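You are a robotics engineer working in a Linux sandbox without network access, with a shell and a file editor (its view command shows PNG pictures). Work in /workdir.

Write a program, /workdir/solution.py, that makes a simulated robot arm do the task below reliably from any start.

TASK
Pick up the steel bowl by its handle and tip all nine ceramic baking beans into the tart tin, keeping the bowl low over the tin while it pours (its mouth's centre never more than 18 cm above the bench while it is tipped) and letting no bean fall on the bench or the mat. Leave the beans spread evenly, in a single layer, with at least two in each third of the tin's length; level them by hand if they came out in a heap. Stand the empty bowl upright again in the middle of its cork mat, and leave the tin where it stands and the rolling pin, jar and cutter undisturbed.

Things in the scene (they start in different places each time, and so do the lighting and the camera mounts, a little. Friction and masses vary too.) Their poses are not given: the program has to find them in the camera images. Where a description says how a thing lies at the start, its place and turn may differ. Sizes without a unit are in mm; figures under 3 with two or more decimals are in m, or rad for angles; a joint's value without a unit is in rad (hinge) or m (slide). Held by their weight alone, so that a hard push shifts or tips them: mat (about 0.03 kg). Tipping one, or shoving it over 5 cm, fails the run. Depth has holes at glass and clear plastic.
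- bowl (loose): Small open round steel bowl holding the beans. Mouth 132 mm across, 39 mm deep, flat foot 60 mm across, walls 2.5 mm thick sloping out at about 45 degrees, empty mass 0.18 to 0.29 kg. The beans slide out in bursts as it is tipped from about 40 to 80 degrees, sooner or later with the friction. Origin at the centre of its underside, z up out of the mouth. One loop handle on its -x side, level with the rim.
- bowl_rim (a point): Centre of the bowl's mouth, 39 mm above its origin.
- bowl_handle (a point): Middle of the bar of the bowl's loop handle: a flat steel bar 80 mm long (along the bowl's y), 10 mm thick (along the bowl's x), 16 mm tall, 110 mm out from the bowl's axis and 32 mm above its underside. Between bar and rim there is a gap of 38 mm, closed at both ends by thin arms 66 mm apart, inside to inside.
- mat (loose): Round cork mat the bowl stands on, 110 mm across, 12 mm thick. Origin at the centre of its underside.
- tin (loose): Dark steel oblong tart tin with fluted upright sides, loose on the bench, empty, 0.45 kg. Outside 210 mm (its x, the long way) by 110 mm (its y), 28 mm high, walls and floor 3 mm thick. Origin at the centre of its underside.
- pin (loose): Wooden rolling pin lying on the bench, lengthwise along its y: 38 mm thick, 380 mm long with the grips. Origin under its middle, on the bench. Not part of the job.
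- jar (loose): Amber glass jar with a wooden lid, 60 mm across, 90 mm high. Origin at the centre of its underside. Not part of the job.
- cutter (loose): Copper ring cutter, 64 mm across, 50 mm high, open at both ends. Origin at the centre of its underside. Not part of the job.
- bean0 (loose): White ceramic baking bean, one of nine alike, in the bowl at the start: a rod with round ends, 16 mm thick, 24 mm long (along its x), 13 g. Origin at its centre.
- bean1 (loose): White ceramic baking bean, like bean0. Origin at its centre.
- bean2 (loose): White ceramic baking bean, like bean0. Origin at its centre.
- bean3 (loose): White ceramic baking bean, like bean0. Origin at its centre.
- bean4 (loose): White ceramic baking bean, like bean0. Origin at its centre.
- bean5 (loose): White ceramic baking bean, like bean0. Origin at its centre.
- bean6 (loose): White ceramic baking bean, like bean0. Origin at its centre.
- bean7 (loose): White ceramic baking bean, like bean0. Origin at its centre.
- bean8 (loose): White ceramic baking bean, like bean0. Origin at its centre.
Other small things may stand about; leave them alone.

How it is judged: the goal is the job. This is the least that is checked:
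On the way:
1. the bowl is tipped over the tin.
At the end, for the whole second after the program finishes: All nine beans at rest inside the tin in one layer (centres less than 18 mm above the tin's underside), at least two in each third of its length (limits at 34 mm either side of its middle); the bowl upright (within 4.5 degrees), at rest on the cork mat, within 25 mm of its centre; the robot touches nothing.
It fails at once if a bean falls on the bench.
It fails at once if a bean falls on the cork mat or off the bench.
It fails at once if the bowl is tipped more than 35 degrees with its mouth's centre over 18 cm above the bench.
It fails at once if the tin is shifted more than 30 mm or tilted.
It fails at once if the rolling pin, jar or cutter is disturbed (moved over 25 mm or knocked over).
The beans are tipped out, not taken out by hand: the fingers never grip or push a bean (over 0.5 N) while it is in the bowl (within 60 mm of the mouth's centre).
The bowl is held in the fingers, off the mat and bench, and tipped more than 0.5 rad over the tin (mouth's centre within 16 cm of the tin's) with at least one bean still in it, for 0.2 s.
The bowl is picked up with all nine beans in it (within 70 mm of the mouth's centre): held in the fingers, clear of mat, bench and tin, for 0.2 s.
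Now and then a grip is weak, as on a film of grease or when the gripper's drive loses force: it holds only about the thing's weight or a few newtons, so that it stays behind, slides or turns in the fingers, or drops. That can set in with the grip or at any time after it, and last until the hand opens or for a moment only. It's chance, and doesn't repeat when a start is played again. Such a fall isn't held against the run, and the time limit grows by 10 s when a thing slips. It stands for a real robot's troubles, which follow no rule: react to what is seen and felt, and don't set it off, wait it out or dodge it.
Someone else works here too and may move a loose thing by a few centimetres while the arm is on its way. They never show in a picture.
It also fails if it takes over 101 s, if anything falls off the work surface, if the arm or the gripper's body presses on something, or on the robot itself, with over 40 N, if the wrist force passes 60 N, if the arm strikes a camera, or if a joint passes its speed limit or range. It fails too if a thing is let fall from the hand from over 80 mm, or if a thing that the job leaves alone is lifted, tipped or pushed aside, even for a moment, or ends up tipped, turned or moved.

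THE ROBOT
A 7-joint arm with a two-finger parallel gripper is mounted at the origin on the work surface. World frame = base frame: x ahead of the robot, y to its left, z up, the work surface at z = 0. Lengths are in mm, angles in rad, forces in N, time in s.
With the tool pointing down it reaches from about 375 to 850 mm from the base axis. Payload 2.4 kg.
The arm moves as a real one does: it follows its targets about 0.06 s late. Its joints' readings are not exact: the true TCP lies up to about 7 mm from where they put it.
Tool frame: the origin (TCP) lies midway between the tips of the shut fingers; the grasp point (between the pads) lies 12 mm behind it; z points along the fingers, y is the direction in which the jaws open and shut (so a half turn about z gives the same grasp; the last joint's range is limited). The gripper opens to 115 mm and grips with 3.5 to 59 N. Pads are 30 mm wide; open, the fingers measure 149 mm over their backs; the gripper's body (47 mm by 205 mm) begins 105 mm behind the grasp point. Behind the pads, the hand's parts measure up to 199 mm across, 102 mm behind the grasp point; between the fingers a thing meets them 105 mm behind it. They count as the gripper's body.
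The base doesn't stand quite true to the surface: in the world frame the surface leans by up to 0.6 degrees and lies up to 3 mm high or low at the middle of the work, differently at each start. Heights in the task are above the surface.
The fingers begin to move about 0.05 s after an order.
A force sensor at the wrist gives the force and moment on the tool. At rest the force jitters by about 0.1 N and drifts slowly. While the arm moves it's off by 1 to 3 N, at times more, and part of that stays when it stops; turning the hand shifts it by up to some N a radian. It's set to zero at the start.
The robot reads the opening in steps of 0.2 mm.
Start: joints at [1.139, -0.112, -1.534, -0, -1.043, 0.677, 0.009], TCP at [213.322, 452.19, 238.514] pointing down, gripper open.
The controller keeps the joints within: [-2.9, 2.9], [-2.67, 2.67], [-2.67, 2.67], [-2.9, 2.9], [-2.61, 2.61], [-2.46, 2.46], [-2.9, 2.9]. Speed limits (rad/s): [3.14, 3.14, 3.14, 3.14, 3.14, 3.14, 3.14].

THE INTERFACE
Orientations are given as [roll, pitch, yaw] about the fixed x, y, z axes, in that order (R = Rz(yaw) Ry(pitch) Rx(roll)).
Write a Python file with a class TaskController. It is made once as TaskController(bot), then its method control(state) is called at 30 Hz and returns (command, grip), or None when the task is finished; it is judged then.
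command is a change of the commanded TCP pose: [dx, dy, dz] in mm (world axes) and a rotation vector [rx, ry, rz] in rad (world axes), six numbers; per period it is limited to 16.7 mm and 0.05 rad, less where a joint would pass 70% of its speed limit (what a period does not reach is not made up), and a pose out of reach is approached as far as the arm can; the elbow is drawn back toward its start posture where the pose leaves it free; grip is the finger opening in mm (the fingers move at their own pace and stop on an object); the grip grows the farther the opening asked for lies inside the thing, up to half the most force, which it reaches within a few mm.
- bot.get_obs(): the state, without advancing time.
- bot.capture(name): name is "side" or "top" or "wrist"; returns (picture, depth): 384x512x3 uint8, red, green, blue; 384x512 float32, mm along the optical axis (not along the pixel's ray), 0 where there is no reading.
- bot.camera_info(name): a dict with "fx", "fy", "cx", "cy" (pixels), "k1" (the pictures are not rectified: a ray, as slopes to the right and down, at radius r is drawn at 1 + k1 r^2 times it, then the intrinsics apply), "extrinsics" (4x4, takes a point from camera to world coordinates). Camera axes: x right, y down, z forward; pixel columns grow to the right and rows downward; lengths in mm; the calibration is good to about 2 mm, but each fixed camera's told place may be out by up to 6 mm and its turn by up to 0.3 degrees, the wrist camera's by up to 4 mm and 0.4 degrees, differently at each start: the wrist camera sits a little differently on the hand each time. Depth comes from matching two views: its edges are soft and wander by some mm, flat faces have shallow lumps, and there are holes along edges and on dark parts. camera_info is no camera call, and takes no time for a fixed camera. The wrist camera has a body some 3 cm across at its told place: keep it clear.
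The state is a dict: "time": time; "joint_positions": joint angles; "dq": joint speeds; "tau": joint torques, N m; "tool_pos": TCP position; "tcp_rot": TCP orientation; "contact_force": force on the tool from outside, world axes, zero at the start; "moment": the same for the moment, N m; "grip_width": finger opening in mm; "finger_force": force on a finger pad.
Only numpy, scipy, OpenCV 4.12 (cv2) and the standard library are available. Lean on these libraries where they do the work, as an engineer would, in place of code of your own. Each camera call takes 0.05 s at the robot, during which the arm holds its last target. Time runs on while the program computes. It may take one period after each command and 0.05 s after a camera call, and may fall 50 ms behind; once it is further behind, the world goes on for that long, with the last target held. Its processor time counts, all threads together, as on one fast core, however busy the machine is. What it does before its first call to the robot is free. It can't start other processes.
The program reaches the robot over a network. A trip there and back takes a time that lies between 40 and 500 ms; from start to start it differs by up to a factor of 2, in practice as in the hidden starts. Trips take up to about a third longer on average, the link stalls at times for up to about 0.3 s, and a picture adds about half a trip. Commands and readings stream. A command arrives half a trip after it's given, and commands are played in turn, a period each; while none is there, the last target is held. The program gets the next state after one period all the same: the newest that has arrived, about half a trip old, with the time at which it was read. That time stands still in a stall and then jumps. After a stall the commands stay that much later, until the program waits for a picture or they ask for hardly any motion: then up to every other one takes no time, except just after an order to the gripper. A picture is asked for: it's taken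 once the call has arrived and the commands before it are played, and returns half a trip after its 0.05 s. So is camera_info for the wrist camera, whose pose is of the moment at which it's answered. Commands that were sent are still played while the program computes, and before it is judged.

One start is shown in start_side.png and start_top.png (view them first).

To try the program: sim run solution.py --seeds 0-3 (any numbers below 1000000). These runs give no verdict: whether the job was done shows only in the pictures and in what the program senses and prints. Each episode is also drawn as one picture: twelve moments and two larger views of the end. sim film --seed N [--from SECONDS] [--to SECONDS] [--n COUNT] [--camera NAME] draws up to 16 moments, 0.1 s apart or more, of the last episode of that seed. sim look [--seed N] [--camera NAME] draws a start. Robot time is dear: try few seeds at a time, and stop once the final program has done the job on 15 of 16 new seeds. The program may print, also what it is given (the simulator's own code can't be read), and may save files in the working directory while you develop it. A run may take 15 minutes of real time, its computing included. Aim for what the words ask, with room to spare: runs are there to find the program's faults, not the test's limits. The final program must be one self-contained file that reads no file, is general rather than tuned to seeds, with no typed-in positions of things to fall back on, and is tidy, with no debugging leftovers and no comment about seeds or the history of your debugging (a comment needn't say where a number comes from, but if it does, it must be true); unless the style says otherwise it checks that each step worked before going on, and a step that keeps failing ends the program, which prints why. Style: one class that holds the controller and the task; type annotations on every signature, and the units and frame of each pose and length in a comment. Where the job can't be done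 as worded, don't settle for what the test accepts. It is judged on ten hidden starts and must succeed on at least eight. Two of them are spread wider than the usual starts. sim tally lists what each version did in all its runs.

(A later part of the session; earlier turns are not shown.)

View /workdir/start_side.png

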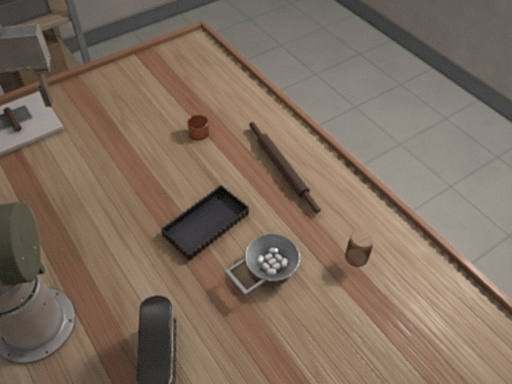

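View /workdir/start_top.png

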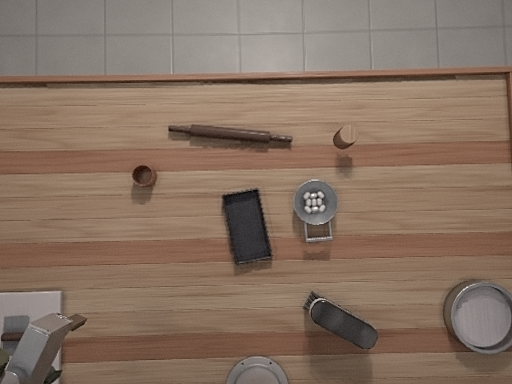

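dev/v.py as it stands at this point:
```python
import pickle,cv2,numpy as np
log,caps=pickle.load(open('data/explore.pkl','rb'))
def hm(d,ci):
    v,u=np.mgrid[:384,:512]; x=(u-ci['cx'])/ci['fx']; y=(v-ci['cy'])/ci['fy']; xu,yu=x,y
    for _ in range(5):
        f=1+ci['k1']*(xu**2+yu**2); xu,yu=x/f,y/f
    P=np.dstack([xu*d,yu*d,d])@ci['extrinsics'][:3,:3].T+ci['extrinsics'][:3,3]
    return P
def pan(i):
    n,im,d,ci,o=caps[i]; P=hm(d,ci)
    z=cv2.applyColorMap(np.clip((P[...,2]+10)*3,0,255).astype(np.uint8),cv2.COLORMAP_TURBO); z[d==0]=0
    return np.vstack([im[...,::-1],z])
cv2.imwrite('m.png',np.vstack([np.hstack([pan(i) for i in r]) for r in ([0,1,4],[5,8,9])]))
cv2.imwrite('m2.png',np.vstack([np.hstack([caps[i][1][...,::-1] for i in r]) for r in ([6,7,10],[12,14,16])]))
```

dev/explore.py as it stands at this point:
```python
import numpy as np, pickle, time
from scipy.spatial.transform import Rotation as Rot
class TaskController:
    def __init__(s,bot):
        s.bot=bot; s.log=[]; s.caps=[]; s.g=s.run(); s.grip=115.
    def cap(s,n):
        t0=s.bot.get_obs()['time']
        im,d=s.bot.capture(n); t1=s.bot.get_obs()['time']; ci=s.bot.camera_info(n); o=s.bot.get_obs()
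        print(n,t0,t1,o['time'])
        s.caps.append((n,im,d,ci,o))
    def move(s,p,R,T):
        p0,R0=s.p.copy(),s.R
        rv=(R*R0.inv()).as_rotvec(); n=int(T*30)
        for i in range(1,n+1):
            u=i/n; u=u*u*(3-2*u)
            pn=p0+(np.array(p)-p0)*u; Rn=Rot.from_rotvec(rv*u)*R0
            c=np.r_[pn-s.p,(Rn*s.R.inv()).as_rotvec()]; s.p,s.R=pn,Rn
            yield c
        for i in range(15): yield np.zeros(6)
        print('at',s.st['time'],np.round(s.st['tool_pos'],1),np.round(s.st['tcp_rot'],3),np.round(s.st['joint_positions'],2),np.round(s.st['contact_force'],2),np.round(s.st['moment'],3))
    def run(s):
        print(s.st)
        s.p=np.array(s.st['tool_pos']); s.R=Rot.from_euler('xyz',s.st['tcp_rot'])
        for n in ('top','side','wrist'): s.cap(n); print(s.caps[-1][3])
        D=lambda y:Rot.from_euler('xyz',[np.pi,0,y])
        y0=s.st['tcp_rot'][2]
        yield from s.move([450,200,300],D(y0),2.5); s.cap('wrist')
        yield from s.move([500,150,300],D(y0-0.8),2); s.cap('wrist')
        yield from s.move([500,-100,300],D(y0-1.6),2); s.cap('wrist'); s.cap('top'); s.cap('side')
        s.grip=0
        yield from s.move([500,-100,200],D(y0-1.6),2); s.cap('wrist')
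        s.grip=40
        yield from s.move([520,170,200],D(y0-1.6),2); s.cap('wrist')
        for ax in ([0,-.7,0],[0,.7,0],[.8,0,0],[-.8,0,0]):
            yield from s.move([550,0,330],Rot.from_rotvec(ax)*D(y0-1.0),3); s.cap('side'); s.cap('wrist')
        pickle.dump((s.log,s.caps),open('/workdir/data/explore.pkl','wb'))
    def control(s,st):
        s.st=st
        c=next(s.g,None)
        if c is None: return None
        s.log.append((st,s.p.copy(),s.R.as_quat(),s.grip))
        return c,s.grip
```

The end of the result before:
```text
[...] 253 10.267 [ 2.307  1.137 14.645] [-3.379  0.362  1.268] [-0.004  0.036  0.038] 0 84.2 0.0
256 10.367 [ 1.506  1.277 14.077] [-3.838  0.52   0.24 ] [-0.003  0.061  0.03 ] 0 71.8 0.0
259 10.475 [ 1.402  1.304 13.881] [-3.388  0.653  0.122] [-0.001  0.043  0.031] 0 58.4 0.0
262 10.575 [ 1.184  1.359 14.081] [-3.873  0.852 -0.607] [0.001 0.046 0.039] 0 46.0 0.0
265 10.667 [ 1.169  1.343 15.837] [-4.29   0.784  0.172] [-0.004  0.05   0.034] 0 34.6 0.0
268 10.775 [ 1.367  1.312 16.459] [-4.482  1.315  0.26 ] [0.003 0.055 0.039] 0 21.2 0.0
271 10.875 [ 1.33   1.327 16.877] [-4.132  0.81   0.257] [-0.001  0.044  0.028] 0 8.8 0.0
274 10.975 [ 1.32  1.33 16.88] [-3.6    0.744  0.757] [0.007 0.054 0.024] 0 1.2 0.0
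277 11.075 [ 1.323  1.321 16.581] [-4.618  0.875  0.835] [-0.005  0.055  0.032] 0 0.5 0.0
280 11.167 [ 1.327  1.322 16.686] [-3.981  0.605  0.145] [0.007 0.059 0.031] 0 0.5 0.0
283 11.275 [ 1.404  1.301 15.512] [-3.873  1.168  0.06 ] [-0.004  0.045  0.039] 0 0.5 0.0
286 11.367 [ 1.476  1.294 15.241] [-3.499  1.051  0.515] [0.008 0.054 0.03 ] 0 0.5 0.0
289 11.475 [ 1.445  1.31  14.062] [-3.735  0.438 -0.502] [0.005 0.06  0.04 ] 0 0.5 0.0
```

```bash
cd /workdir; cat > dev/geo.py <<'E'
exec(open('dev/v.py').read().split('def pan')[0])
np.set_printoptions(precision=2,suppress=True,linewidth=170)
from scipy.optimize import least_squares
def plane(P,d):
    p=P[(d>0)&(abs(P[...,2])<20)&(P[...,0]>300)&(P[...,0]<850)&(abs(P[...,1])<450)][::7];k=np.ones(len(p),bool)
    A=np.c_[p[:,0]-550,p[:,1],np.ones(len(p))]
    if len(p)<200: return None
    for t in (8,5,4,3):
        c=np.linalg.lstsq(A[k],p[k,2])[0];k=abs(A@c-p[:,2])<t
    return c,np.std((A@c-p[:,2])[k])
for i,(n,im,d,ci,o) in enumerate(caps):
    P=hm(d,ci);r=plane(P,d)
    if r is None: continue
    c,s=r;H=P[...,2]-(c[0]*(P[...,0]-550)+c[1]*P[...,1]+c[2])
    print(i,n,np.degrees(c[:2]),c[2].round(1),s.round(2),end=' ')
    m=(d>0)&(H>14)&(H<35)&(np.hypot(P[...,0]-500,P[...,1]+110)<130);p=P[m]
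    def f(x):
        q=(p[:,:2]-x[:2])@np.array([[np.cos(x[2]),-np.sin(x[2])],[np.sin(x[2]),np.cos(x[2])]])
        return np.maximum(abs(q[:,0])-x[3],abs(q[:,1])-x[4])
    if len(p)>100:
        x=least_squares(f,[490,-105,-1,103.5,53.5],loss='cauchy',f_scale=3).x;print('tin',x,len(p),np.percentile(H[m],[50,90]),end='')
    print()
n,im,d,ci,o=caps[9];P=hm(d,ci);c,s=plane(P,d);H=P[...,2]-(c[0]*(P[...,0]-550)+c[1]*P[...,1]+c[2])
m=(d>0)&(H>47)&(H<56)&(np.hypot(P[...,0]-615,P[...,1]-180)<85);p=P[m]
x=least_squares(lambda x:np.hypot(*(p[:,:2]-x[:2]).T)-x[2],[615,180,65],loss='cauchy').x;print(x)
m=(d>0)&(H>5)&(H<70)&(np.hypot(P[...,0]-x[0],P[...,1]-x[1])<130);q=np.c_[P[m][:,:2]-x[:2],H[m]]
a=np.full((1000,1300,3),255,np.uint8)
for g in range(0,140,10):cv2.line(a,(g*10,0),(g*10,600),(200,200,200));cv2.line(a,(0,600-g*10),(1300,600-g*10),(200,200,200)) if g<61 else 0
a[np.clip(600-q[:,2]*10,0,999).astype(int),np.clip(np.hypot(q[:,0],q[:,1])*10,0,1299).astype(int)]=0
a[np.clip(800+q[:,1]*2.8,0,999).astype(int),np.clip(600+q[:,0]*2.8,0,1299).astype(int)]=cv2.applyColorMap(np.clip(q[:,2]*4.5,0,255).astype(np.uint8)[:,None],cv2.COLORMAP_TURBO)[:,0]
cv2.imwrite('m.png',a)
E
python3 dev/geo.py
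```

View /workdir/m.png

```text
0 top [-0.63  0.2 ] -2.4 1.57 tin [ 486.19 -103.96   -1.    104.34   54.32] 308 [17.13 21.32]
1 side [-0.61 -0.03] -6.5 1.59 tin [ 493.83 -111.58   -1.01  103.79   53.84] 882 [19.86 24.06]
2 wrist [-0.58 -0.57] 0.5 0.85 
3 wrist [-0.86 -0.58] -2.0 1.04 tin [ 486.61 -112.19   -1.    103.1    53.57] 1521 [22.83 26.66]
4 wrist [-0.93 -0.43] -2.7 1.0 tin [ 482.33 -101.49   -1.     93.35   53.76] 1719 [22.96 26.93]
5 wrist [-1.07 -0.09] -3.7 1.09 tin [ 489.09 -109.8    -1.    102.81   53.3 ] 2633 [23.51 27.04]
6 top [-0.74  0.18] -2.3 1.61 tin [ 484.58 -102.57   -1.    103.54   53.5 ] 157 [18.33 28.91]
7 side [-0.62 -0.03] -6.4 1.57 tin [ 494.17 -111.26   -1.    104.31   53.98] 852 [19.66 24.01]
8 wrist [-1.08 -0.13] -4.0 1.06 tin [ 489.27 -109.77   -1.    103.11   53.39] 3580 [24.23 27.51]
9 wrist [-0.91 -0.36] -2.7 0.89 tin [ 483.79 -193.94   -1.    171.01  104.64] 1829 [23.09 27.41]
10 side [-0.62 -0.04] -6.6 1.58 tin [ 493.93 -111.58   -1.    104.99   53.76] 861 [19.46 24.1 ]
11 wrist [-1.05 -0.21] -5.8 1.02 tin [ 292.07 -110.09   -1.01  182.07  219.  ] 347 [22.69 27.67]
12 side [-0.61  0.  ] -6.3 1.57 tin [ 493.3  -111.26   -1.    104.21   54.25] 873 [19.41 23.74]
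13 wrist [-0.51 -0.36] -0.2 1.24 tin [ 489.14 -109.69   -1.    103.23   53.81] 3310 [22.26 26.19]
14 side [-0.58 -0.01] -6.4 1.58 tin [ 493.34 -111.29   -1.    105.01   53.69] 896 [19.72 23.99]
15 wrist [-1.12 -0.07] -1.6 1.12 tin [490.55 -86.53  -1.01  85.57  38.55] 848 [23.68 27.23]
16 side [-0.6  -0.03] -6.4 1.59 tin [ 493.57 -111.47   -1.    103.8    53.93] 841 [19.83 24.21]
17 wrist [-0.8  -0.45] -3.2 1.16 tin [ 490.94 -110.95   -1.    103.69   54.12] 3439 [22.54 26.67]
[628.65 176.94  62.61]
```

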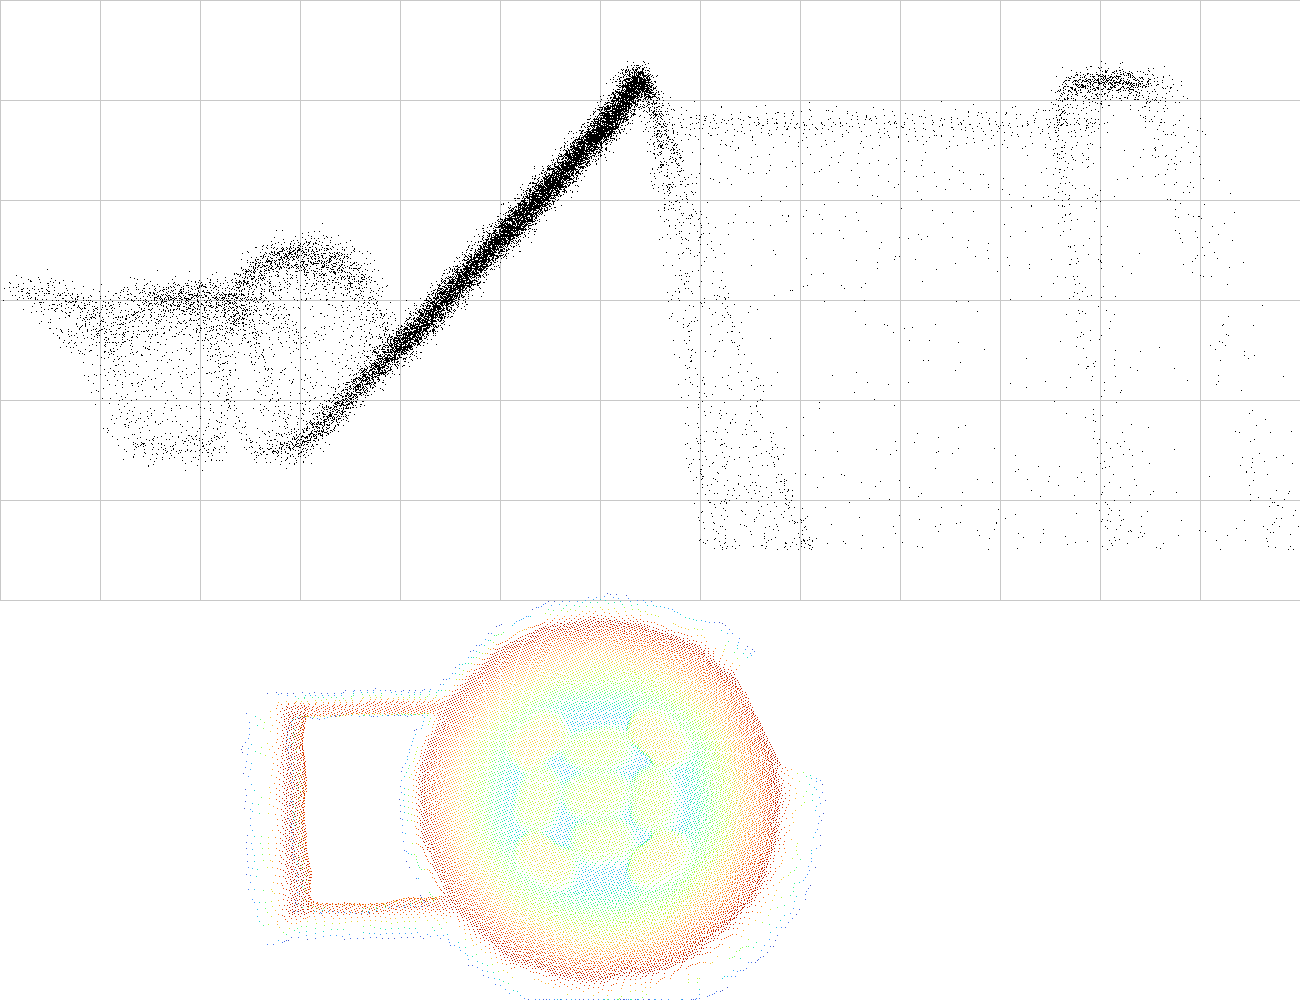

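```bash
cd /workdir; cat > dev/ik.py <<'E'
import pickle,numpy as np,time
from scipy.spatial.transform import Rotation as Rot
np.set_printoptions(precision=2,suppress=True,linewidth=170)
AX=np.array([[0,0,1],[0,1,0],[0,-1,0],[0,0,1],[0,-1,0],[0,1,0],[0,0,1.]])
LK=np.array([[0,0,322.19],[0,0,324.06],[0,12.42,228.71],[0,0,228.71],[0,0,133.78],[0,-16.82,184.69],[0,0,184.69]])
Q0=np.array([1.139,-0.112,-1.534,0,-1.043,0.677,0.009])
def fk(q):
    R=np.tile(np.eye(3),(len(q),1,1));p=[np.zeros((len(q),3))];a=[]
    for i in range(7):
        a.append(R@AX[i]);R=R@Rot.from_rotvec(q[:,i:i+1]*AX[i]).as_matrix();p.append(p[-1]+R@LK[i])
    return np.stack(p,1),np.stack(a,1),R
def ik(q,P,Rt,n=4):
    for _ in range(n):
        p,a,R=fk(q);J=np.concatenate([np.cross(a,p[:,-1:]-p[:,:-1])/500,a],2).transpose(0,2,1)
        e=np.c_[(P-p[:,-1])/500,Rot.from_matrix(Rt@R.transpose(0,2,1)).as_rotvec()]
        pull=0.5*(Q0-q)
        q=q+pull+(J.transpose(0,2,1)@np.linalg.solve(J@J.transpose(0,2,1)+1e-4*np.eye(6),e[...,None]-J@pull[...,None]))[...,0]
    return q
if __name__=='__main__':
    log,caps=pickle.load(open('data/explore.pkl','rb'));q=Q0[None]
    for i,l in enumerate(log[::10]):
        s=l[0];q=ik(q,s['tool_pos'][None],Rot.from_euler('xyz',s['tcp_rot']).as_matrix()[None])
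        if i%5==0:print(q[0],q[0]-s['joint_positions'])
    exec(open('dev/v.py').read().split('def pan')[0])
    P=hm(caps[0][2],caps[0][3]);m=(P[...,2]>60)&(P[...,1]<-100)&(P[...,1]>-400)&(P[...,0]<400);print(np.percentile(P[m],[1,50,99],axis=0))
E
python3 dev/ik.py
```

```text
[ 1.14 -0.11 -1.53  0.   -1.04  0.68  0.01] [ 0. -0. -0. -0.  0.  0.  0.]
[ 0.68 -0.21 -1.54 -0.   -1.1   0.71 -0.45] [ 0.  0.  0. -0. -0. -0.  0.]
[ 0.42 -0.13 -1.42  0.   -1.07  0.77 -0.69] [ 0. -0. -0. -0.  0.  0.  0.]
[ 0.3  -0.05 -1.36  0.   -1.04  0.79 -0.04] [ 0. -0. -0. -0.  0.  0.  0.]
[ 0.06 -0.11 -1.41 -0.   -1.06  0.77  0.13] [ 0.  0.  0. -0. -0. -0.  0.]
[-0.18 -0.09 -1.39 -0.   -1.05  0.78  0.29] [ 0.  0.  0. -0. -0. -0.  0.]
[-0.18 -0.09 -1.58 -0.   -1.01  0.63  0.29] [ 0.  0.  0. -0. -0. -0.  0.]
[ 0.09 -0.08 -1.58 -0.   -1.01  0.63  0.56] [ 0. -0. -0. -0.  0.  0.  0.]
[ 0.33  0.02 -1.48 -0.01 -0.97  0.66  0.8 ] [ 0.  0.  0. -0. -0. -0. -0.]
[ 0.28 -0.5  -1.84 -0.17 -1.02  0.35  0.37] [ 0.    0.    0.   -0.   -0.01 -0.01  0.  ]
[ 0.03 -0.77 -2.02 -0.02 -1.01  0.17 -0.1 ] [ 0. -0. -0. -0.  0.  0.  0.]
[ 0.01  0.17 -1.1   0.   -0.99  1.   -0.12] [ 0.   -0.01 -0.01 -0.    0.02  0.01  0.  ]
[ 0.01  0.77 -0.52  0.01 -0.73  1.8  -0.12] [ 0.   -0.02 -0.05 -0.    0.06  0.04 -0.  ]
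[-0.26  0.44 -0.87  0.38 -0.9   1.34 -0.21] [-0.    0.01  0.02  0.   -0.04 -0.03  0.  ]
[-0.57  0.21 -1.28  0.74 -0.99  1.04 -0.49] [-0.    0.01  0.01  0.   -0.02 -0.01  0.  ]
[-0.12  0.03 -1.23  0.16 -1.    0.9  -0.2 ] [-0.    0.    0.    0.   -0.01 -0.01  0.  ]
[ 0.58  0.24 -1.27 -0.73 -1.06  0.95  0.26] [ 0.    0.01  0.02 -0.   -0.05 -0.04 -0.  ]
[[ 134.2  -321.97   71.43]
 [ 201.72 -227.82  114.36]
 [ 263.21 -147.95  126.83]]
```

```bash
cd /workdir; cat > solution.py <<'E'
"""Pour the baking beans from the bowl into the tart tin, level them, and put the bowl back.

Lengths are in mm, angles in rad, forces in N, moments in N m and times in s.  A pose is a 4x4
matrix that takes points from a thing's own frame to the world frame, unless its comment says
otherwise.  "Height" is measured from the bench, "z" in the world frame.
"""
from __future__ import annotations

import itertools
from typing import Any, Callable, Generator, Optional

import cv2
import numpy as np
from scipy.optimize import least_squares
from scipy.spatial import cKDTree
from scipy.spatial.transform import Rotation

Array = np.ndarray
Steps = Generator[Array, None, Any]  # yields one command per period, returns the step's result
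View = dict[str, Array]              # one picture as a point cloud, see TaskController._look

RATE = 30.0        # Hz
TIME_LIMIT = 101.0  # s

# Arm: each joint's axis and the link that follows it (mm), in that joint's frame.
JOINT_AXES = np.array([[0, 0, 1], [0, 1, 0], [0, -1, 0], [0, 0, 1], [0, -1, 0], [0, 1, 0], [0, 0, 1.0]])
LINKS = np.array([[0, 0, 322.19], [0, 0, 324.06], [0, 12.42, 228.71], [0, 0, 228.71],
                  [0, 0, 133.78], [0, -16.82, 184.69], [0, 0, 184.69]])
JOINT_LIMITS = np.array([2.9, 2.67, 2.67, 2.9, 2.61, 2.46, 2.9])

# Bowl, in its own frame (mm).
BOWL_PROFILE = np.array([[0.0, 3.0], [29.5, 3.0], [64.0, 39.5]])  # inside surface: radius, z
RIM_RADIUS, RIM_Z, FOOT_RADIUS = 66.0, 39.0, 30.0
BAR_CENTRE, BAR_HALF = np.array([-110.0, 0.0, 32.0]), np.array([5.0, 40.0, 8.0])
STRUT_CENTRE, STRUT_HALF = np.array([-80.0, 35.5, 32.0]), np.array([26.0, 2.5, 3.7])

# Tin, in its own frame, and mat (mm).
TIN_WALL = np.array([103.5, 53.5])   # half length and width to the middle of the wall
TIN_INSIDE = np.array([102.0, 52.0])
TIN_HEIGHT, TIN_FLOOR = 28.0, 3.0
MAT_RADIUS, MAT_HEIGHT = 55.0, 12.0

GRASP_DEPTH = 24.0     # mm that the finger tips reach past the middle of the bar
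BAR_OPENING = 31.0     # mm between the pads while one finger enters the handle's loop
POUR_CLEARANCE = 8.0   # mm between the bowl's lowest point and the top of the tin
POUR_MODE = 0.0


class TaskController:
    """Runs the task as a generator that yields one TCP command per control period."""

    def __init__(self, bot: Any) -> None:
        self.bot = bot
        self.state: dict[str, Any] = bot.get_obs()
        self.rest_joints = np.array(self.state["joint_positions"])
        self.target = self._tool_pose()     # commanded TCP pose
        self.opening = float(self.state["grip_width"])  # commanded finger opening, mm
        self.lenses: dict[str, tuple[Array, Array]] = {}
        self.shifts = {"top": np.zeros(3), "side": np.zeros(3), "wrist": np.zeros(3)}
        self.bowl = np.eye(4)
        self.tin = np.eye(4)
        self.mat = np.eye(4)
        self.held = np.eye(4)               # bowl's pose in the tool frame while it is gripped
        self.obstacles = np.zeros((0, 3))   # world points on everything that is to be left alone
        self.steps = self._task()

    def control(self, state: dict[str, Any]) -> Optional[tuple[Array, float]]:
        self.state = state
        try:
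            return next(self.steps), self.opening
        except StopIteration:
            return None
        except RuntimeError as error:
            self._say(f"giving up: {error}")
            return None

    def _say(self, text: str) -> None:
        print(f"[{self.state['time']:5.1f} s] {text}")

    # ------------------------------------------------------------------ geometry

    @staticmethod
    def _pose(position: Any, yaw: float = 0.0, roll: float = 0.0) -> Array:
        """Pose at `position` (mm), turned by `roll` about x and then by `yaw` about z."""
        pose = np.eye(4)
        pose[:3, :3] = Rotation.from_euler("xz", [roll, yaw]).as_matrix()
        pose[:3, 3] = position
        return pose

    @staticmethod
    def _shifted(pose: Array, shift: Any) -> Array:
        """`pose` moved by `shift` (mm, world axes)."""
        moved = pose.copy()
        moved[:3, 3] += shift
        return moved

    @staticmethod
    def _local(pose: Array, points: Array) -> Array:
        """World points (mm) expressed in the frame of `pose`."""
        return (points - pose[:3, 3]) @ pose[:3, :3]

    @staticmethod
    def _world(pose: Array, points: Any) -> Array:
        """Points (mm) given in the frame of `pose`, expressed in the world frame."""
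        return np.asarray(points) @ pose[:3, :3].T + pose[:3, 3]

    @staticmethod
    def _yaw(pose: Array) -> float:
        return float(np.arctan2(pose[1, 0], pose[0, 0]))

    @staticmethod
    def _tilt(pose: Array) -> float:
        return float(np.arccos(np.clip(pose[2, 2], -1.0, 1.0)))

    @staticmethod
    def _wrap(angle: Any) -> Any:
        return (angle + np.pi) % (2 * np.pi) - np.pi

    @staticmethod
    def _box_distance(points: Array, half: Array) -> Array:
        """Signed distance (mm) from points to a box of half sizes `half` about their origin."""
        out = np.abs(points) - half
        return np.linalg.norm(np.maximum(out, 0.0), axis=-1) + np.minimum(out.max(axis=-1), 0.0)

    def _tool_pose(self) -> Array:
        pose = self._pose(self.state["tool_pos"])
        pose[:3, :3] = Rotation.from_euler("xyz", self.state["tcp_rot"]).as_matrix()
        return pose

    # ------------------------------------------------------------------ kinematics

    @staticmethod
    def _forward(joints: Array) -> tuple[Array, Array, Array]:
        """For N postures: world positions (mm) of the joints and TCP, joint axes, tool rotation."""
        rotation = np.tile(np.eye(3), (len(joints), 1, 1))
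        points, axes = [np.zeros((len(joints), 3))], []
        for angle, axis, link in zip(joints.T, JOINT_AXES, LINKS):
            axes.append(rotation @ axis)
            rotation = rotation @ Rotation.from_rotvec(np.outer(angle, axis)).as_matrix()
            points.append(points[-1] + rotation @ link)
        return np.stack(points, 1), np.stack(axes, 1), rotation

    def _inverse(self, poses: Array, joints: Optional[Array] = None) -> Array:
        """Joint angles for N TCP poses, with the elbow drawn to its start posture like the arm's.

        Given `joints`, the solution continues from them; otherwise the last joint is wrapped.
        """
        fresh = joints is None
        if fresh:
            joints = np.tile(self.rest_joints, (len(poses), 1))
            joints[:, 0] = np.arctan2(poses[:, 1, 3], poses[:, 0, 3])
            joints[:, 6] = joints[:, 0] + np.pi - np.arctan2(-poses[:, 0, 1], poses[:, 1, 1]) - np.pi
            joints[:, 6] = self._wrap(joints[:, 0] - np.pi - np.arctan2(poses[:, 0, 1], -poses[:, 1, 1]))
        for _ in range(8 if fresh else 4):
            points, axes, rotation = self._forward(joints)
            levers = np.cross(axes, points[:, -1:] - points[:, :-1])
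            transposed = np.concatenate([levers / 500.0, axes], axis=2)
            jacobian = transposed.transpose(0, 2, 1)
            turn = Rotation.from_matrix(poses[:, :3, :3] @ rotation.transpose(0, 2, 1)).as_rotvec()
            error = np.c_[(poses[:, :3, 3] - points[:, -1]) / 500.0, turn][..., None]
            pull = 0.3 * (self.rest_joints - joints)[..., None]
            step = pull + transposed @ np.linalg.solve(jacobian @ transposed + 1e-3 * np.eye(6),
                                                       error - jacobian @ pull)
            joints = joints + np.clip(step[..., 0], -0.5, 0.5)
        if fresh:
            joints[:, 6] = self._wrap(joints[:, 6])
        return joints

    # ------------------------------------------------------------------ motion

    def _wait(self, seconds: float) -> Steps:
        for _ in range(round(seconds * RATE)):
            yield np.zeros(6)

    def _glide(self, poses: list[Array], speed: float, turn: float = 1.0,
               stop: Optional[Callable[[], bool]] = None, ease: float = 0.4) -> Steps:
        """Move the TCP through `poses` at up to `speed` mm/s and `turn` rad/s.

        The path is smoothed over `ease` seconds.  Returns False if `stop` cut the move short.
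        """
        path = np.array([self.target, *poses])
        rotations = Rotation.from_matrix(path[:, :3, :3])
        quats = rotations.as_quat()
        quats[1:] *= np.cumprod(np.sign(np.sum(quats[1:] * quats[:-1], axis=1)))[:, None]
        spans = np.maximum(np.linalg.norm(np.diff(path[:, :3, 3], axis=0), axis=1) / speed,
                           (rotations[1:] * rotations[:-1].inv()).magnitude() / turn)
        knots = np.r_[0.0, np.cumsum(spans + 1e-4)] * RATE
        window = np.hanning(round(ease * RATE) + 2)[1:-1]
        ticks = np.arange(2 - len(window), np.ceil(knots[-1]) + len(window))
        samples = np.array([np.convolve(np.interp(ticks, knots, column), window / window.sum(), "valid")
                            for column in np.c_[path[:, :3, 3], quats].T]).T
        for position, rotation in zip(samples[:, :3], Rotation.from_quat(samples[:, 3:]).as_matrix()):
            if stop is not None and stop():
                return False
            command = np.r_[position - self.target[:3, 3],
                            Rotation.from_matrix(rotation @ self.target[:3, :3].T).as_rotvec()]
            self.target = np.block([[rotation, position[:, None]], [np.array([0, 0, 0, 1.0])]])
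            yield command
        return True

    def _travel(self, pose: Array, speed: float = 300.0) -> Steps:
        """Move the empty hand straight to `pose`, turning it the way the last joint's range allows."""
        shares = np.linspace(0.0, 1.0, 9)[1:, None]
        start = np.array(self.state["joint_positions"])
        path = np.tile(pose, (len(shares), 1, 1))
        path[:-1, :3, :3] = self._forward(start + shares * (self._inverse(pose[None]) - start))[2][:-1]
        path[:, :3, 3] = self.target[:3, 3] + shares * (pose[:3, 3] - self.target[:3, 3])
        yield from self._glide(list(path), speed, 1.25)

    def _settle(self) -> Steps:
        """Wait until the readings show the arm at rest, then take its pose as the commanded one."""
        yield from self._wait(0.1)
        for _ in range(round(RATE)):
            if np.abs(self.state["dq"]).max() < 0.015:
                break
            yield np.zeros(6)
        self.target = self._tool_pose()

    def _bump_guard(self, limit: float) -> Callable[[], bool]:
        """A test for whether the wrist force has changed by `limit` N from what it is now."""
        start = np.array(self.state["contact_force"])
        return lambda: bool(np.linalg.norm(self.state["contact_force"] - start) > limit)

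    def _set_fingers(self, opening: float) -> Steps:
        """Order `opening` mm and wait until the fingers have stopped."""
        self.opening = opening
        yield from self._wait(0.3)
        widths = []
        for _ in range(round(1.5 * RATE)):
            widths.append((self.state["time"], self.state["grip_width"]))
            earlier = [width for time, width in widths if time < self.state["time"] - 0.09]
            if abs(widths[-1][1] - opening) < 1.0 or (earlier and abs(earlier[-1] - widths[-1][1]) < 0.5):
                break
            yield np.zeros(6)

    # ------------------------------------------------------------------ seeing

    def _look(self, camera: str) -> View:
        """Take a picture with the arm at rest and return it as a cloud.

        "points": world positions (mm), "heights": above the bench (mm), "colours": RGB,
        "sharp": not on a depth edge, "bench": (a, b, c) of the bench's plane z = a x + b y + c.
        """
        picture, depth = self.bot.capture(camera)
        self.state = self.bot.get_obs()
        mount = self._tool_pose() if camera == "wrist" else np.eye(4)
        if camera not in self.lenses:
            info = self.bot.camera_info(camera)
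            matrix = np.array([[info["fx"], 0, info["cx"]], [0, info["fy"], info["cy"]], [0, 0, 1.0]])
            pixels = np.indices(depth.shape, dtype=np.float32)[::-1].reshape(2, -1).T
            slopes = cv2.undistortPoints(pixels[:, None].copy(), matrix, np.array([info["k1"], 0, 0, 0]))
            rays = np.c_[slopes[:, 0], np.ones(depth.size)]
            self.lenses[camera] = rays, np.linalg.inv(mount) @ info["extrinsics"]
        rays, placement = self.lenses[camera]
        points = self._world(mount @ placement, rays * depth.reshape(-1, 1)) + self.shifts[camera]
        filled = np.where(depth > 0, depth, cv2.medianBlur(depth, 3))
        sharp = cv2.morphologyEx(filled, cv2.MORPH_GRADIENT, np.ones((3, 3))) < 0.03 * depth
        keep = (depth.ravel() > 0) & (points[:, 2] > -30.0)
        points = points[keep]
        bench = self._fit_bench(points[::23])
        return {"points": points, "heights": points[:, 2] - points[:, :2] @ bench[:2] - bench[2],
                "colours": picture.reshape(-1, 3)[keep], "sharp": sharp.ravel()[keep], "bench": bench}

    @staticmethod
    def _fit_bench(points: Array) -> Array:
        """(a, b, c) of the plane z = a x + b y + c (mm, world) through the points near z = 0."""
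        points = points[(np.abs(points[:, 2]) < 22.0) & (np.hypot(points[:, 0], points[:, 1]) < 950.0)]
        if len(points) < 50:
            return np.zeros(3)
        terms = np.c_[points[:, :2], np.ones(len(points))]
        plane = np.array([0.0, 0.0, np.median(points[:, 2])])
        for band in (9.0, 5.0, 3.0, 2.0):
            near = np.abs(terms @ plane - points[:, 2]) < band
            plane = np.linalg.lstsq(terms[near], points[near, 2], rcond=None)[0]
        return plane

    @staticmethod
    def _thin(points: Array, count: int) -> Array:
        return points[::max(1, len(points) // count)]

    @staticmethod
    def _robust_fit(residuals: Callable[[Array], Array], start: Any, scales: tuple[float, ...]) -> Array:
        """Least squares that discounts residuals beyond each of `scales` (mm) in turn."""
        for scale in scales:
            start = least_squares(residuals, start, loss="cauchy", f_scale=scale, max_nfev=12, ftol=1e-4).x
        return start

    def _search(self, view: View, low: float, high: float, outline: Callable[[Array], Array],
                yaws: Array) -> Array:
        """Pose on the bench at which a thin `outline` best matches what is `low` to `high` mm tall.

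        `outline` gives the signed distance (mm) from x, y in the thing's frame to that outline.
        """
        cell, corner, size = 5.0, np.array([200.0, -700.0]), np.array([160, 280])
        cells = np.round((view["points"][:, :2] - corner) / cell).astype(int)
        chosen = (view["heights"] > low) & (view["heights"] < high) & np.all((cells >= 0) & (cells < size), 1)
        grid = np.zeros(size, np.float32)
        grid[tuple(cells[chosen].T)] = 1.0
        offsets = np.stack(np.mgrid[-28:29, -28:29], -1) * cell
        best = (-np.inf, np.eye(4))
        for yaw in yaws:
            distance = np.abs(outline(offsets @ self._pose(0.0, yaw)[:2, :2]))
            on, off = distance < 5.0, (distance > 12.0) & (distance < 22.0)
            score = cv2.filter2D(grid, -1, on / on.sum() - off / off.sum(), borderType=cv2.BORDER_CONSTANT)
            peak = np.unravel_index(score.argmax(), score.shape)
            if score[peak] > best[0]:
                place = corner + cell * np.array(peak)
                best = score[peak], self._pose([*place, view["bench"] @ [*place, 1.0]], yaw)
        return best[1]

    def _handle_distance(self, points: Array) -> Array:
        """Distance (mm) from points in the bowl's frame to the surface of its handle."""
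        mirrored = np.c_[points[:, 0], np.abs(points[:, 1]), points[:, 2]]
        return np.minimum(self._box_distance(points - BAR_CENTRE, BAR_HALF),
                          self._box_distance(mirrored - STRUT_CENTRE, STRUT_HALF))

    def _bowl_distance(self, points: Array) -> Array:
        """Distance (mm) from points in the bowl's frame to its inside surface or its handle."""
        section = np.c_[np.hypot(points[:, 0], points[:, 1]), points[:, 2]]
        distance = np.abs(self._handle_distance(points))
        for start, end in itertools.pairwise(BOWL_PROFILE):
            along = np.clip((section - start) @ (end - start) / np.sum((end - start) ** 2), 0.0, 1.0)
            distance = np.minimum(distance, np.hypot(*(section - start - np.outer(along, end - start)).T))
        return distance

    def _off_hand(self, points: Array) -> Array:
        """Which world points are not on the fingers or the gripper's body."""
        x, y, z = np.abs(self._local(self._tool_pose(), points) - [0.0, 0.0, -200.0]).T
        half = self.state["grip_width"] / 2
        return ~((z < 206.0) & (x < 22.0) & (y > half - 4.0) & (y < half + 23.0) | (z < 105.0) & (x < 40.0) & (y < 115.0))

    def _fit_bowl(self, view: View, guess: Array, fine: bool = True, find_handle: bool = False
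                  ) -> Optional[Array]:
        """The bowl's pose, from `guess`; None if the view does not bear it out."""
        near = np.linalg.norm(self._local(guess, view["points"]) - [-20.0, 0.0, 25.0], axis=1) < 145.0
        points = view["points"][near & (view["heights"] > 16.0) & (view["sharp"] | (not fine))]
        points = self._thin(points[self._off_hand(points)], 1500)
        if len(points) < 200:
            return None

        def placed(change: Array) -> Array:
            step = self._pose(change[:3])
            step[:3, :3] = Rotation.from_rotvec(change[3:] / 100.0).as_matrix()
            return guess @ step

        def residuals(change: Array) -> Array:
            return np.r_[self._bowl_distance(self._local(placed(change), points)), 0.02 * change]

        guess = placed(self._robust_fit(residuals, np.zeros(6), (8.0, 3.0)))
        if find_handle:
            local = self._local(guess, points)
            local = local[np.hypot(local[:, 0], local[:, 1]) > RIM_RADIUS + 8.0]
            turns = [self._pose(0.0, yaw) for yaw in np.radians(np.arange(0, 360, 6))]
            guess = guess @ max(turns, key=lambda t: np.sum(self._handle_distance(self._local(t, local)) < 5.0))
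        pose = placed(self._robust_fit(residuals, np.zeros(6), (3.0, 1.5)))
        local = self._local(pose, points)
        matched = self._bowl_distance(local) < 4.0
        on_handle = matched & (np.hypot(local[:, 0], local[:, 1]) > RIM_RADIUS + 8.0)
        inside = np.hypot(local[:, 0], local[:, 1]) < RIM_RADIUS
        self._say(f"bowl fit {pose[:3,3].round(1)} rpy {Rotation.from_matrix(pose[:3,:3]).as_euler('xyz',degrees=True).round(1)} n {len(points)} m {matched.sum()} in {inside.sum()} h {on_handle.sum()}")
        return pose if matched.sum() > max(120, 0.45 * inside.sum()) and on_handle.sum() >= 12 else None

    def _fit_tin(self, views: list[View]) -> bool:
        """Update the tin's pose from the top of its wall; False if too little of it shows."""
        points = []
        for view in views:
            wall = (view["heights"] > 12.0) & (view["heights"] < TIN_HEIGHT + 4.0)
            near = self._box_distance(self._local(self.tin, view["points"][wall])[:, :2], TIN_WALL) < 55.0
            points.append(self._thin(view["points"][wall][near], 900))
        points = np.vstack(points)
        if len(points) < 60:
            return False

        def placed(place: Array) -> Array:
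            return self._pose([place[0], place[1], views[0]["bench"] @ [place[0], place[1], 1.0]], place[2] / 100)

        def residuals(place: Array) -> Array:
            return self._box_distance(self._local(placed(place), points)[:, :2], TIN_WALL)

        place = self._robust_fit(residuals, [*self.tin[:2, 3], 100 * self._yaw(self.tin)], (12.0, 4.0, 2.0))
        wall = self._local(placed(place), points[np.abs(residuals(place)) < 4.0])
        sectors = np.bincount((np.arctan2(wall[:, 1], wall[:, 0] / 2) / np.pi * 8 + 8).astype(int), minlength=16)
        self._say(f"tin fit {placed(place)[:3,3].round(1)} yaw {np.degrees(place[2]/100):.1f} {sectors}")
        if np.sum(sectors >= 3) < 9:
            return False
        self.tin = placed(place)
        return True

    def _fit_mat(self, views: list[View]) -> bool:
        """Update the mat's place from its top and the bare bench round it; False if it is hidden."""
        tops, bare = [], []
        for view in views:
            near = np.linalg.norm(view["points"][:, :2] - self.mat[:2, 3], axis=1) < MAT_RADIUS + 55.0
            top = near & view["sharp"] & (np.abs(view["heights"] - MAT_HEIGHT) < 4.0)
            tops.append(self._thin(view["points"][top, :2], 600))
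            bare.append(self._thin(view["points"][near & view["sharp"] & (view["heights"] < 4.0), :2], 1800))
        tops, bare = np.vstack(tops), np.vstack(bare)

        def residuals(centre: Array) -> Array:
            return np.maximum(0.0, np.r_[np.linalg.norm(tops - centre, axis=1) - MAT_RADIUS + 3.0,
                                         MAT_RADIUS + 3.0 - np.linalg.norm(bare - centre, axis=1)])

        if len(tops) < 150:
            return False
        centre = self._robust_fit(residuals, self.mat[:2, 3], (15.0, 4.0))
        self._say(f"mat fit {centre.round(1)} was {self.mat[:2,3].round(1)} n {len(tops)} in {np.mean(residuals(centre)[:len(tops)] < 4.0):.2f}")
        if np.mean(residuals(centre)[:len(tops)] < 4.0) < 0.6:
            return False
        self.mat[:2, 3] = centre
        return True

    def _survey(self) -> dict[str, Array]:
        """Find the bowl, the tin and the obstacles; returns each fixed camera's pose of the bowl."""
        top, side = self._look("top"), self._look("side")
        self.tin = self._search(top, 9.0, 34.0, lambda xy: self._box_distance(xy, TIN_WALL),
                                np.radians(np.arange(0, 180, 5)))
        guess = self._search(top, 36.0, 62.0, lambda xy: np.linalg.norm(xy, axis=-1) - 58.0, np.zeros(1))
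        guess = self._shifted(guess, [0.0, 0.0, MAT_HEIGHT])
        seen = {name: self._fit_bowl(view, guess, False, True) for name, view in (("top", top), ("side", side))}
        seen = {name: pose for name, pose in seen.items() if pose is not None}
        if not seen or not self._fit_tin([top, side]):
            raise RuntimeError("the bowl or the tin cannot be found")
        found = next(iter(seen.values()))
        self.bowl = self._pose(found[:3, 3], self._yaw(found))
        points = top["points"][(top["heights"] > 14.0) & top["sharp"]]
        points = np.unique(np.round(points / 10.0), axis=0) * 10.0
        arm = self._forward(np.array([self.state["joint_positions"]]))[0][0]
        arm = np.vstack([np.linspace(start, end, 6) for start, end in itertools.pairwise(arm)])
        self.obstacles = points[(cKDTree(arm).query(points)[0] > 150.0)
                                & (self._bowl_distance(self._local(self.bowl, points)) > 28.0)
                                & (self._box_distance(self._local(self.tin, points)[:, :2], TIN_WALL) > 22.0)]
        return seen

    # ------------------------------------------------------------------ planning the pour

    def _grasp(self, side: float, flip: float, lean: float) -> Array:
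        """TCP pose in the bowl's frame: jaws across the bar, hand leaning away from the pouring side."""
        grasp = self._pose(0.0, roll=side * lean) @ self._pose(0.0, flip * np.pi / 2, np.pi)
        grasp[:3, 3] = BAR_CENTRE + GRASP_DEPTH * grasp[:3, 2]
        return grasp

    def _pour_pose(self, side: float, heading: float, tip: float, along: float) -> Array:
        """The bowl's pose when tipped by `tip` toward `heading` (from the tin's x axis).

        Its lip, on the `side` of its y axis, is over the tin, `along` mm from the tin's middle.
        """
        pose = self._pose(0.0, heading - side * np.pi / 2, -side * tip)
        lip, heel = self._world(pose, [[0.0, side * RIM_RADIUS, RIM_Z - 1.5], [0.0, side * FOOT_RADIUS, 0.0]])
        aim = np.array([along, 0.0]) - 18.0 * np.array([np.cos(heading), np.sin(heading)])
        pose[:3, 3] = [*(aim - lip[:2]), TIN_HEIGHT + POUR_CLEARANCE - min(lip[2], heel[2])]
        return self.tin @ pose

    def _carry_path(self, start: Array, end: Array, z: float) -> list[Array]:
        """Upright bowl poses at world `z` (mm) from above `start` to above `end`."""
        turn = self._wrap(self._yaw(end) - self._yaw(start))
        return [self._pose([*(start[:2, 3] + share * (end[:2, 3] - start[:2, 3])), z],
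                           self._yaw(start) + share * turn) for share in np.linspace(0.0, 1.0, 5)]

    def _plan(self) -> dict[str, float]:
        """The grasp and pouring direction that leave the arm the most room."""
        plans = [dict(zip(("side", "flip", "lean", "heading"), values)) for values in itertools.product(
            (1.0, -1.0), (1.0, -1.0), (0.45, 0.65), (POUR_MODE, POUR_MODE + np.pi))]
        bowls = []
        for plan in plans:
            pours = [self._pour_pose(plan["side"], plan["heading"], tip, along)
                     for tip, along in ((0.0, -60.0), (0.8, -60.0), (1.2, 60.0), (1.65, 60.0), (1.65, -60.0))]
            bowls.append([self.bowl, *self._carry_path(self.bowl, pours[0], pours[0][2, 3]), *pours[1:]])
        bowls = np.array(bowls)
        tools = bowls @ np.array([self._grasp(p["side"], p["flip"], p["lean"]) for p in plans])[:, None]
        joints = [self._inverse(tools[:, 0])]
        for stage in range(1, tools.shape[1]):
            joints.append(self._inverse(tools[:, stage], joints[-1]))
        joints = np.stack(joints, 1)
        arm = self._forward(joints.reshape(-1, 7))[0].reshape(*joints.shape[:2], 8, 3)
        hand = np.array([[0, y, z, 1.0] for y in (-85, -45, 0, 45, 85) for z in (-140, -185)] + [[-76, 23, -193, 1], [0, 0, -40, 1], [0, 0, -85, 1], [0,0,-260,1]])
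        ring = np.array([[r * np.cos(a), r * np.sin(a), z, 1.0] for r, z in ((66, 39), (30, 0)) for a in np.arange(12) * np.pi / 6])
        tree = cKDTree(self.obstacles)
        margins = {
            "joint": (JOINT_LIMITS - np.abs(joints)).min(axis=(1, 2)) / 0.35,
            "reach": (905.0 - np.linalg.norm(arm[:, :, 5] - arm[:, :, 1], axis=-1)).min(1) / 50.0,
            "base": (np.linalg.norm(arm[:, :, 5, :2], axis=-1) - 220.0).min(1) / 100.0,
            "wrist": (tree.query(arm[:, :, 4:6])[0] - 110.0).min(axis=(1, 2)) / 50.0,
            "hand": (tree.query((tools @ hand.T)[:, :, :3].swapaxes(2, 3))[0] - 35.0).min(axis=(1, 2)) / 25.0,
            "bowl": (tree.query((bowls[:, 1:] @ ring.T)[:, :, :3].swapaxes(2, 3))[0] - 5.0).min(axis=(1, 2)) / 20.0,
        }
        cost = sum(10.0 * np.maximum(0.0, 1.0 - m) ** 2 for m in margins.values())
        cost += 0.3 * np.abs(np.diff(joints, axis=1)).max(axis=2).sum(axis=1) + [0.5 * (p["flip"] < 0) for p in plans]
        best = int(np.argmin(cost))
        self._say(f"plan {plans[best]} cost {np.sort(cost)[:4].round(2)} { {k: round(float(m[best]), 2) for k, m in margins.items()} }")
        return plans[best]

    # ------------------------------------------------------------------ the task

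    def _move_bowl(self, poses: list[Array], speed: float, turn: float = 0.9) -> Steps:
        to_tool = np.linalg.inv(self.held)
        return (yield from self._glide([pose @ to_tool for pose in poses], speed, turn, ease=0.6))

    def _task(self) -> Steps:
        seen = self._survey()
        plan = self._plan()
        side, heading = plan["side"], plan["heading"]
        grasp = self._grasp(side, plan["flip"], plan["lean"])
        self.opening = BAR_OPENING
        far = self.bowl @ grasp @ self._pose([0, 0, -150.0])
        yield from self._travel(far)
        for standoff in (58.0, 0.0):
            yield from self._settle()
            view = self._look("wrist")
            self.bowl = self._fit_bowl(view, self.bowl)
            if standoff:
                for name, pose in seen.items():
                    self._say(f"shift {name} {(self.bowl[:3,3]-pose[:3,3]).round(1)}")
            yield from self._glide([self.bowl @ grasp @ self._pose([0, 0, -standoff])], 150.0 if standoff else 70.0)
        self.mat = self._pose(self.bowl[:3, 3] - [0, 0, MAT_HEIGHT], self._yaw(self.bowl))
        rest = self.bowl.copy()
        yield from self._set_fingers(0.0)
        self.held = np.linalg.inv(grasp)
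        yield from self._move_bowl([self._shifted(self.bowl, [0, 0, 28.0])], 60.0)
        yield from self._settle()
        self.bowl = self._fit_bowl(self._look("wrist"), self.target @ self.held)
        self.held = np.linalg.inv(self.target) @ self.bowl
        start = self._pour_pose(side, heading, 0.0, -55.0)
        yield from self._move_bowl(self._carry_path(self.bowl, start, start[2, 3] + 4), 150.0)
        yield from self._settle()
        views = [self._look(name) for name in ("wrist", "top", "side")]
        self._fit_tin(views)
        self._fit_mat(views[1:])
        self._fit_bowl(views[0], self.target @ self.held)
        sign = 1.0 if np.cos(heading) > -0.1 else -1.0
        ends = (-55.0, 55.0) if abs(np.sin(heading)) > 0.5 else (-50.0 * sign, 40.0 * sign)
        yield from self._move_bowl([self._pour_pose(side, heading, t, ends[0]) for t in np.linspace(0, 0.7, 8)], 120.0, 0.6)
        self._say("pour")
        yield from self._move_bowl([self._pour_pose(side, heading, t, np.interp(t, [0.75, 1.3], ends)) for t in np.linspace(0.7, 1.6, 19)], 60.0, 0.14)
        yield from self._settle()
        self._fit_bowl(self._look("wrist"), self.target @ self.held)
        yield from self._move_bowl([self._pour_pose(side, heading, t, ends[1]) for t in np.linspace(1.6, 0, 12)], 150.0, 0.9)
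        yield from self._settle()
        views = [self._look(name) for name in ("wrist", "top", "side")]
        self._fit_mat(views)
        self.bowl = self._fit_bowl(views[0], self.target @ self.held)
        self.held = np.linalg.inv(self.target) @ self.bowl
        rest[:2, 3] = self.mat[:2, 3]
        yield from self._move_bowl(self._carry_path(self.bowl, rest, self.bowl[2, 3] + 4), 200.0)
        yield from self._move_bowl([self._shifted(rest, [0, 0, 5.0])], 60.0)
        yield from self._move_bowl([self._shifted(rest, [0, 0, -2.0])], 12.0)
        yield from self._set_fingers(BAR_OPENING)
        yield from self._glide([self.target @ self._pose([0, 0, -130.0])], 150.0)
        yield from self._settle()
        self._fit_bowl(self._look("wrist"), rest)
        self.opening = 115.0
        yaw = min((self._yaw(self.tin) + k * np.pi + np.pi / 2 for k in (0, 1)), key=lambda y: abs(self._inverse(self._pose(self.tin[:3, 3], y, np.pi)[None])[0, 6]))
        yield from self._travel(self._pose(self.tin[:3, 3] + [0, 0, 110.0], yaw, np.pi) @ self._pose([50.0, -23.0, 0.0]))
        yield from self._settle()
        self._fit_tin([self._look("wrist")])
E
sed -i '/joints\[:, 6\] = joints\[:, 0\] + np.pi - /d' solution.py
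cat > dev/hook.py <<'E'

# ---- development wrapper: records everything
import pickle as _pk, os as _os, time as _tm, traceback as _tb
_Base = TaskController
class _Bot:
    def __init__(s, bot, rec): s.b=bot; s.rec=rec; s.info={}
    def get_obs(s): return s.b.get_obs()
    def camera_info(s,n):
        i=s.b.camera_info(n); s.rec['info'][n]=(i,s.b.get_obs()); return i
    def capture(s,n):
        im,d=s.b.capture(n); c=s.ctl
        s.rec['caps'].append((n,im,d,s.b.get_obs(),{k:np.copy(getattr(c,k)) for k in ('bowl','tin','mat','held')})); return im,d
class TaskController(_Base):
    def __init__(s,bot):
        s.rec={'caps':[],'info':{},'log':[],'say':[]}; b=_Bot(bot,s.rec); b.ctl=s
        s.name='/workdir/data/r%d.pkl'%(int(_tm.time()*100)%10**7); print('REC',s.name)
        super().__init__(b); s.saved=0
    def _say(s,t):
        s.rec['say'].append((s.state['time'],t)); super()._say(t)
    def save(s):
        with open(s.name,'ab') as f:
            _pk.dump(s.rec,f)
        for k in ('caps','log','say'): s.rec[k].clear()
    def control(s,st):
        try: r=super().control(st)
        except Exception: print(_tb.format_exc()); r=None
        if r is not None and 'inject' in globals(): r=inject(s,st,r)
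        s.rec['log'].append((st,s.target.copy(),s.opening))
        if r is None or s.rec['caps'] or len(s.rec['log'])>8: s.save()
        return r
E
cat > dev/lib.py <<'E'
import pickle,sys,numpy as np,cv2,glob
sys.path.insert(0,'/workdir')
np.set_printoptions(precision=2,suppress=True,linewidth=190)
def load(n):
    if not n.endswith('.pkl'): n=f'/workdir/data/{n}.pkl'
    r={'caps':[],'info':{},'log':[],'say':[]}
    with open(n,'rb') as f:
        while True:
            try: x=pickle.load(f)
            except Exception: return r
            r['info'].update(x['info'])
            for k in ('caps','log','say'): r[k]+=x[k]
class Fake:
    def __init__(s,r): s.r=r; s.i=0; s.o=r['caps'][0][3]
    def get_obs(s): return s.o
    def capture(s,n):
        c=s.r['caps'][s.i]; assert c[0]==n,(c[0],n); s.i+=1; s.o=c[3]; return c[1],c[2]
    def camera_info(s,n):
        i,o=s.r['info'][n]; i=dict(i)
        if n=='wrist':
            from scipy.spatial.transform import Rotation as R
            def T(o):
                t=np.eye(4);t[:3,:3]=R.from_euler('xyz',o['tcp_rot']).as_matrix();t[:3,3]=o['tool_pos'];return t
            i['extrinsics']=T(s.o)@np.linalg.inv(T(o))@i['extrinsics']
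        return i
def ctl(r):
    import solution; return solution.TaskController(Fake(r))
def view(c,i):
    cap=c.bot.r['caps'][i]; c.bot.i=i
    for k,v in cap[4].items(): setattr(c,k,v.copy())
    return c._look(cap[0])
def sheet(ims,cols=4,name='/workdir/m.png'):
    ims=list(ims)
    while len(ims)%cols: ims.append(np.zeros_like(ims[0]))
    cv2.imwrite(name,np.vstack([np.hstack(ims[i:i+cols]) for i in range(0,len(ims),cols)]))
def pic(c):
    im=np.ascontiguousarray(c[1][...,::-1]); cv2.putText(im,'%.1f'%c[3]['time'],(5,20),0,.6,(0,255,255),2); return im
E
cat > go.sh <<'E'
#!/bin/bash
# usage: go.sh seeds [extra python line]
cd /workdir; cat solution.py dev/hook.py > dev/run.py; echo "$2" >> dev/run.py; sim run dev/run.py --seeds $1
E
chmod +x go.sh
cat > dev/t0.py <<'E'
from lib import *
import time
log,caps=pickle.load(open('/workdir/data/explore.pkl','rb'))
r={'caps':[(n,im,d,o,{}) for n,im,d,ci,o in caps],'info':{n:(ci,o) for n,im,d,ci,o in caps}}
c=ctl(r);t=time.process_time();c._survey();print(time.process_time()-t,len(c.obstacles));c._plan();print(time.process_time()-t)
for i in (4,9,5):
    v=view(c,i);t=time.process_time();c._fit_bowl(v,c.bowl);c._fit_tin([v]);print(time.process_time()-t)
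for y in (0,1,2,3,-2):
    p=c._pose([500,100,100],y,np.pi);q=c._inverse(p[None]);f=c._forward(q);print(q,f[0][0,-1],np.abs(f[2][0]-p[:3,:3]).max())
print(c._grasp(1,1,0.5))
E
cd dev; python3 t0.py
```

```text
[  0.3 s] bowl fit [627.6 188.   10.2] rpy [ 1.9 -2.5 -1.2] n 1772 m 1124 in 1484 h 118
[  0.3 s] bowl fit [637.5 175.5   5.6] rpy [-4.4 -3.1 -6.3] n 1559 m 838 in 1214 h 137
[  0.3 s] tin fit [ 492.4 -111.    -2.2] yaw 122.4 [ 22  34 106  80  60 106  35  17  23  28 120  79  83 117  30  24]
2.953758468 2138
[  0.3 s] plan {'side': -1.0, 'flip': -1.0, 'lean': 0.45, 'heading': 0.0} cost [1.66 1.68 2.15 2.37] {'joint': 1.48, 'reach': 2.03, 'base': 2.34, 'wrist': 2.43, 'hand': 1.31, 'bowl': 2.18}
3.0349896039999997
[  6.7 s] bowl fit [626.1 175.9   6.6] rpy [-0.3  0.8 -3.4] n 1632 m 1286 in 1535 h 89
[  6.7 s] tin fit [ 488.  -109.6   -1.2] yaw 123.0 [  0   0  94 113 109 157  57  48  50  58  79   0   0  27   0   0]
0.6895666679999994
[ 15.4 s] bowl fit [628.3 176.8   6.6] rpy [-0.3  0.9 -2.9] n 1587 m 1283 in 1494 h 84
[ 15.4 s] tin fit [ 490.3 -109.3   -1.4] yaw 122.7 [  0   0   0  57 249 335 110  78  71  32   0   0   0   0   0   0]
0.6876734259999999
[  9.5 s] bowl fit [627.4 178.1   6.2] rpy [-0.3  1.1 -2.1] n 1506 m 1048 in 1342 h 148
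[  9.5 s] tin fit [ 489.4 -109.9   -2.7] yaw 122.6 [35 43 71 56 52 71 52 38 35 42 81 62 67 96 48 38]
0.6783100500000003
[[ 0.21 -0.02 -1.72 -0.   -0.94  0.5  -2.93]] [499.91 100.56 100.04] 0.0011929985164988164
[[ 0.21 -0.02 -1.72  0.   -0.94  0.5   2.35]] [500.07  99.8  100.05] 0.0005902321139026334
[[ 0.21 -0.02 -1.72  0.   -0.94  0.5   1.35]] [500.04  99.95 100.05] 0.0003649970635522526
[[ 0.21 -0.02 -1.72 -0.   -0.94  0.5   0.35]] [500.01 100.09 100.05] 0.00017094950484722104
[[ 0.21 -0.02 -1.72 -0.   -0.94  0.5  -0.93]] [499.97 100.27 100.05] 0.0005666926430694663
[[   0.      1.      0.   -110.  ]
 [   0.88   -0.      0.48   11.51]
 [   0.48    0.     -0.88   10.94]
 [   0.      0.      0.      1.  ]]
```

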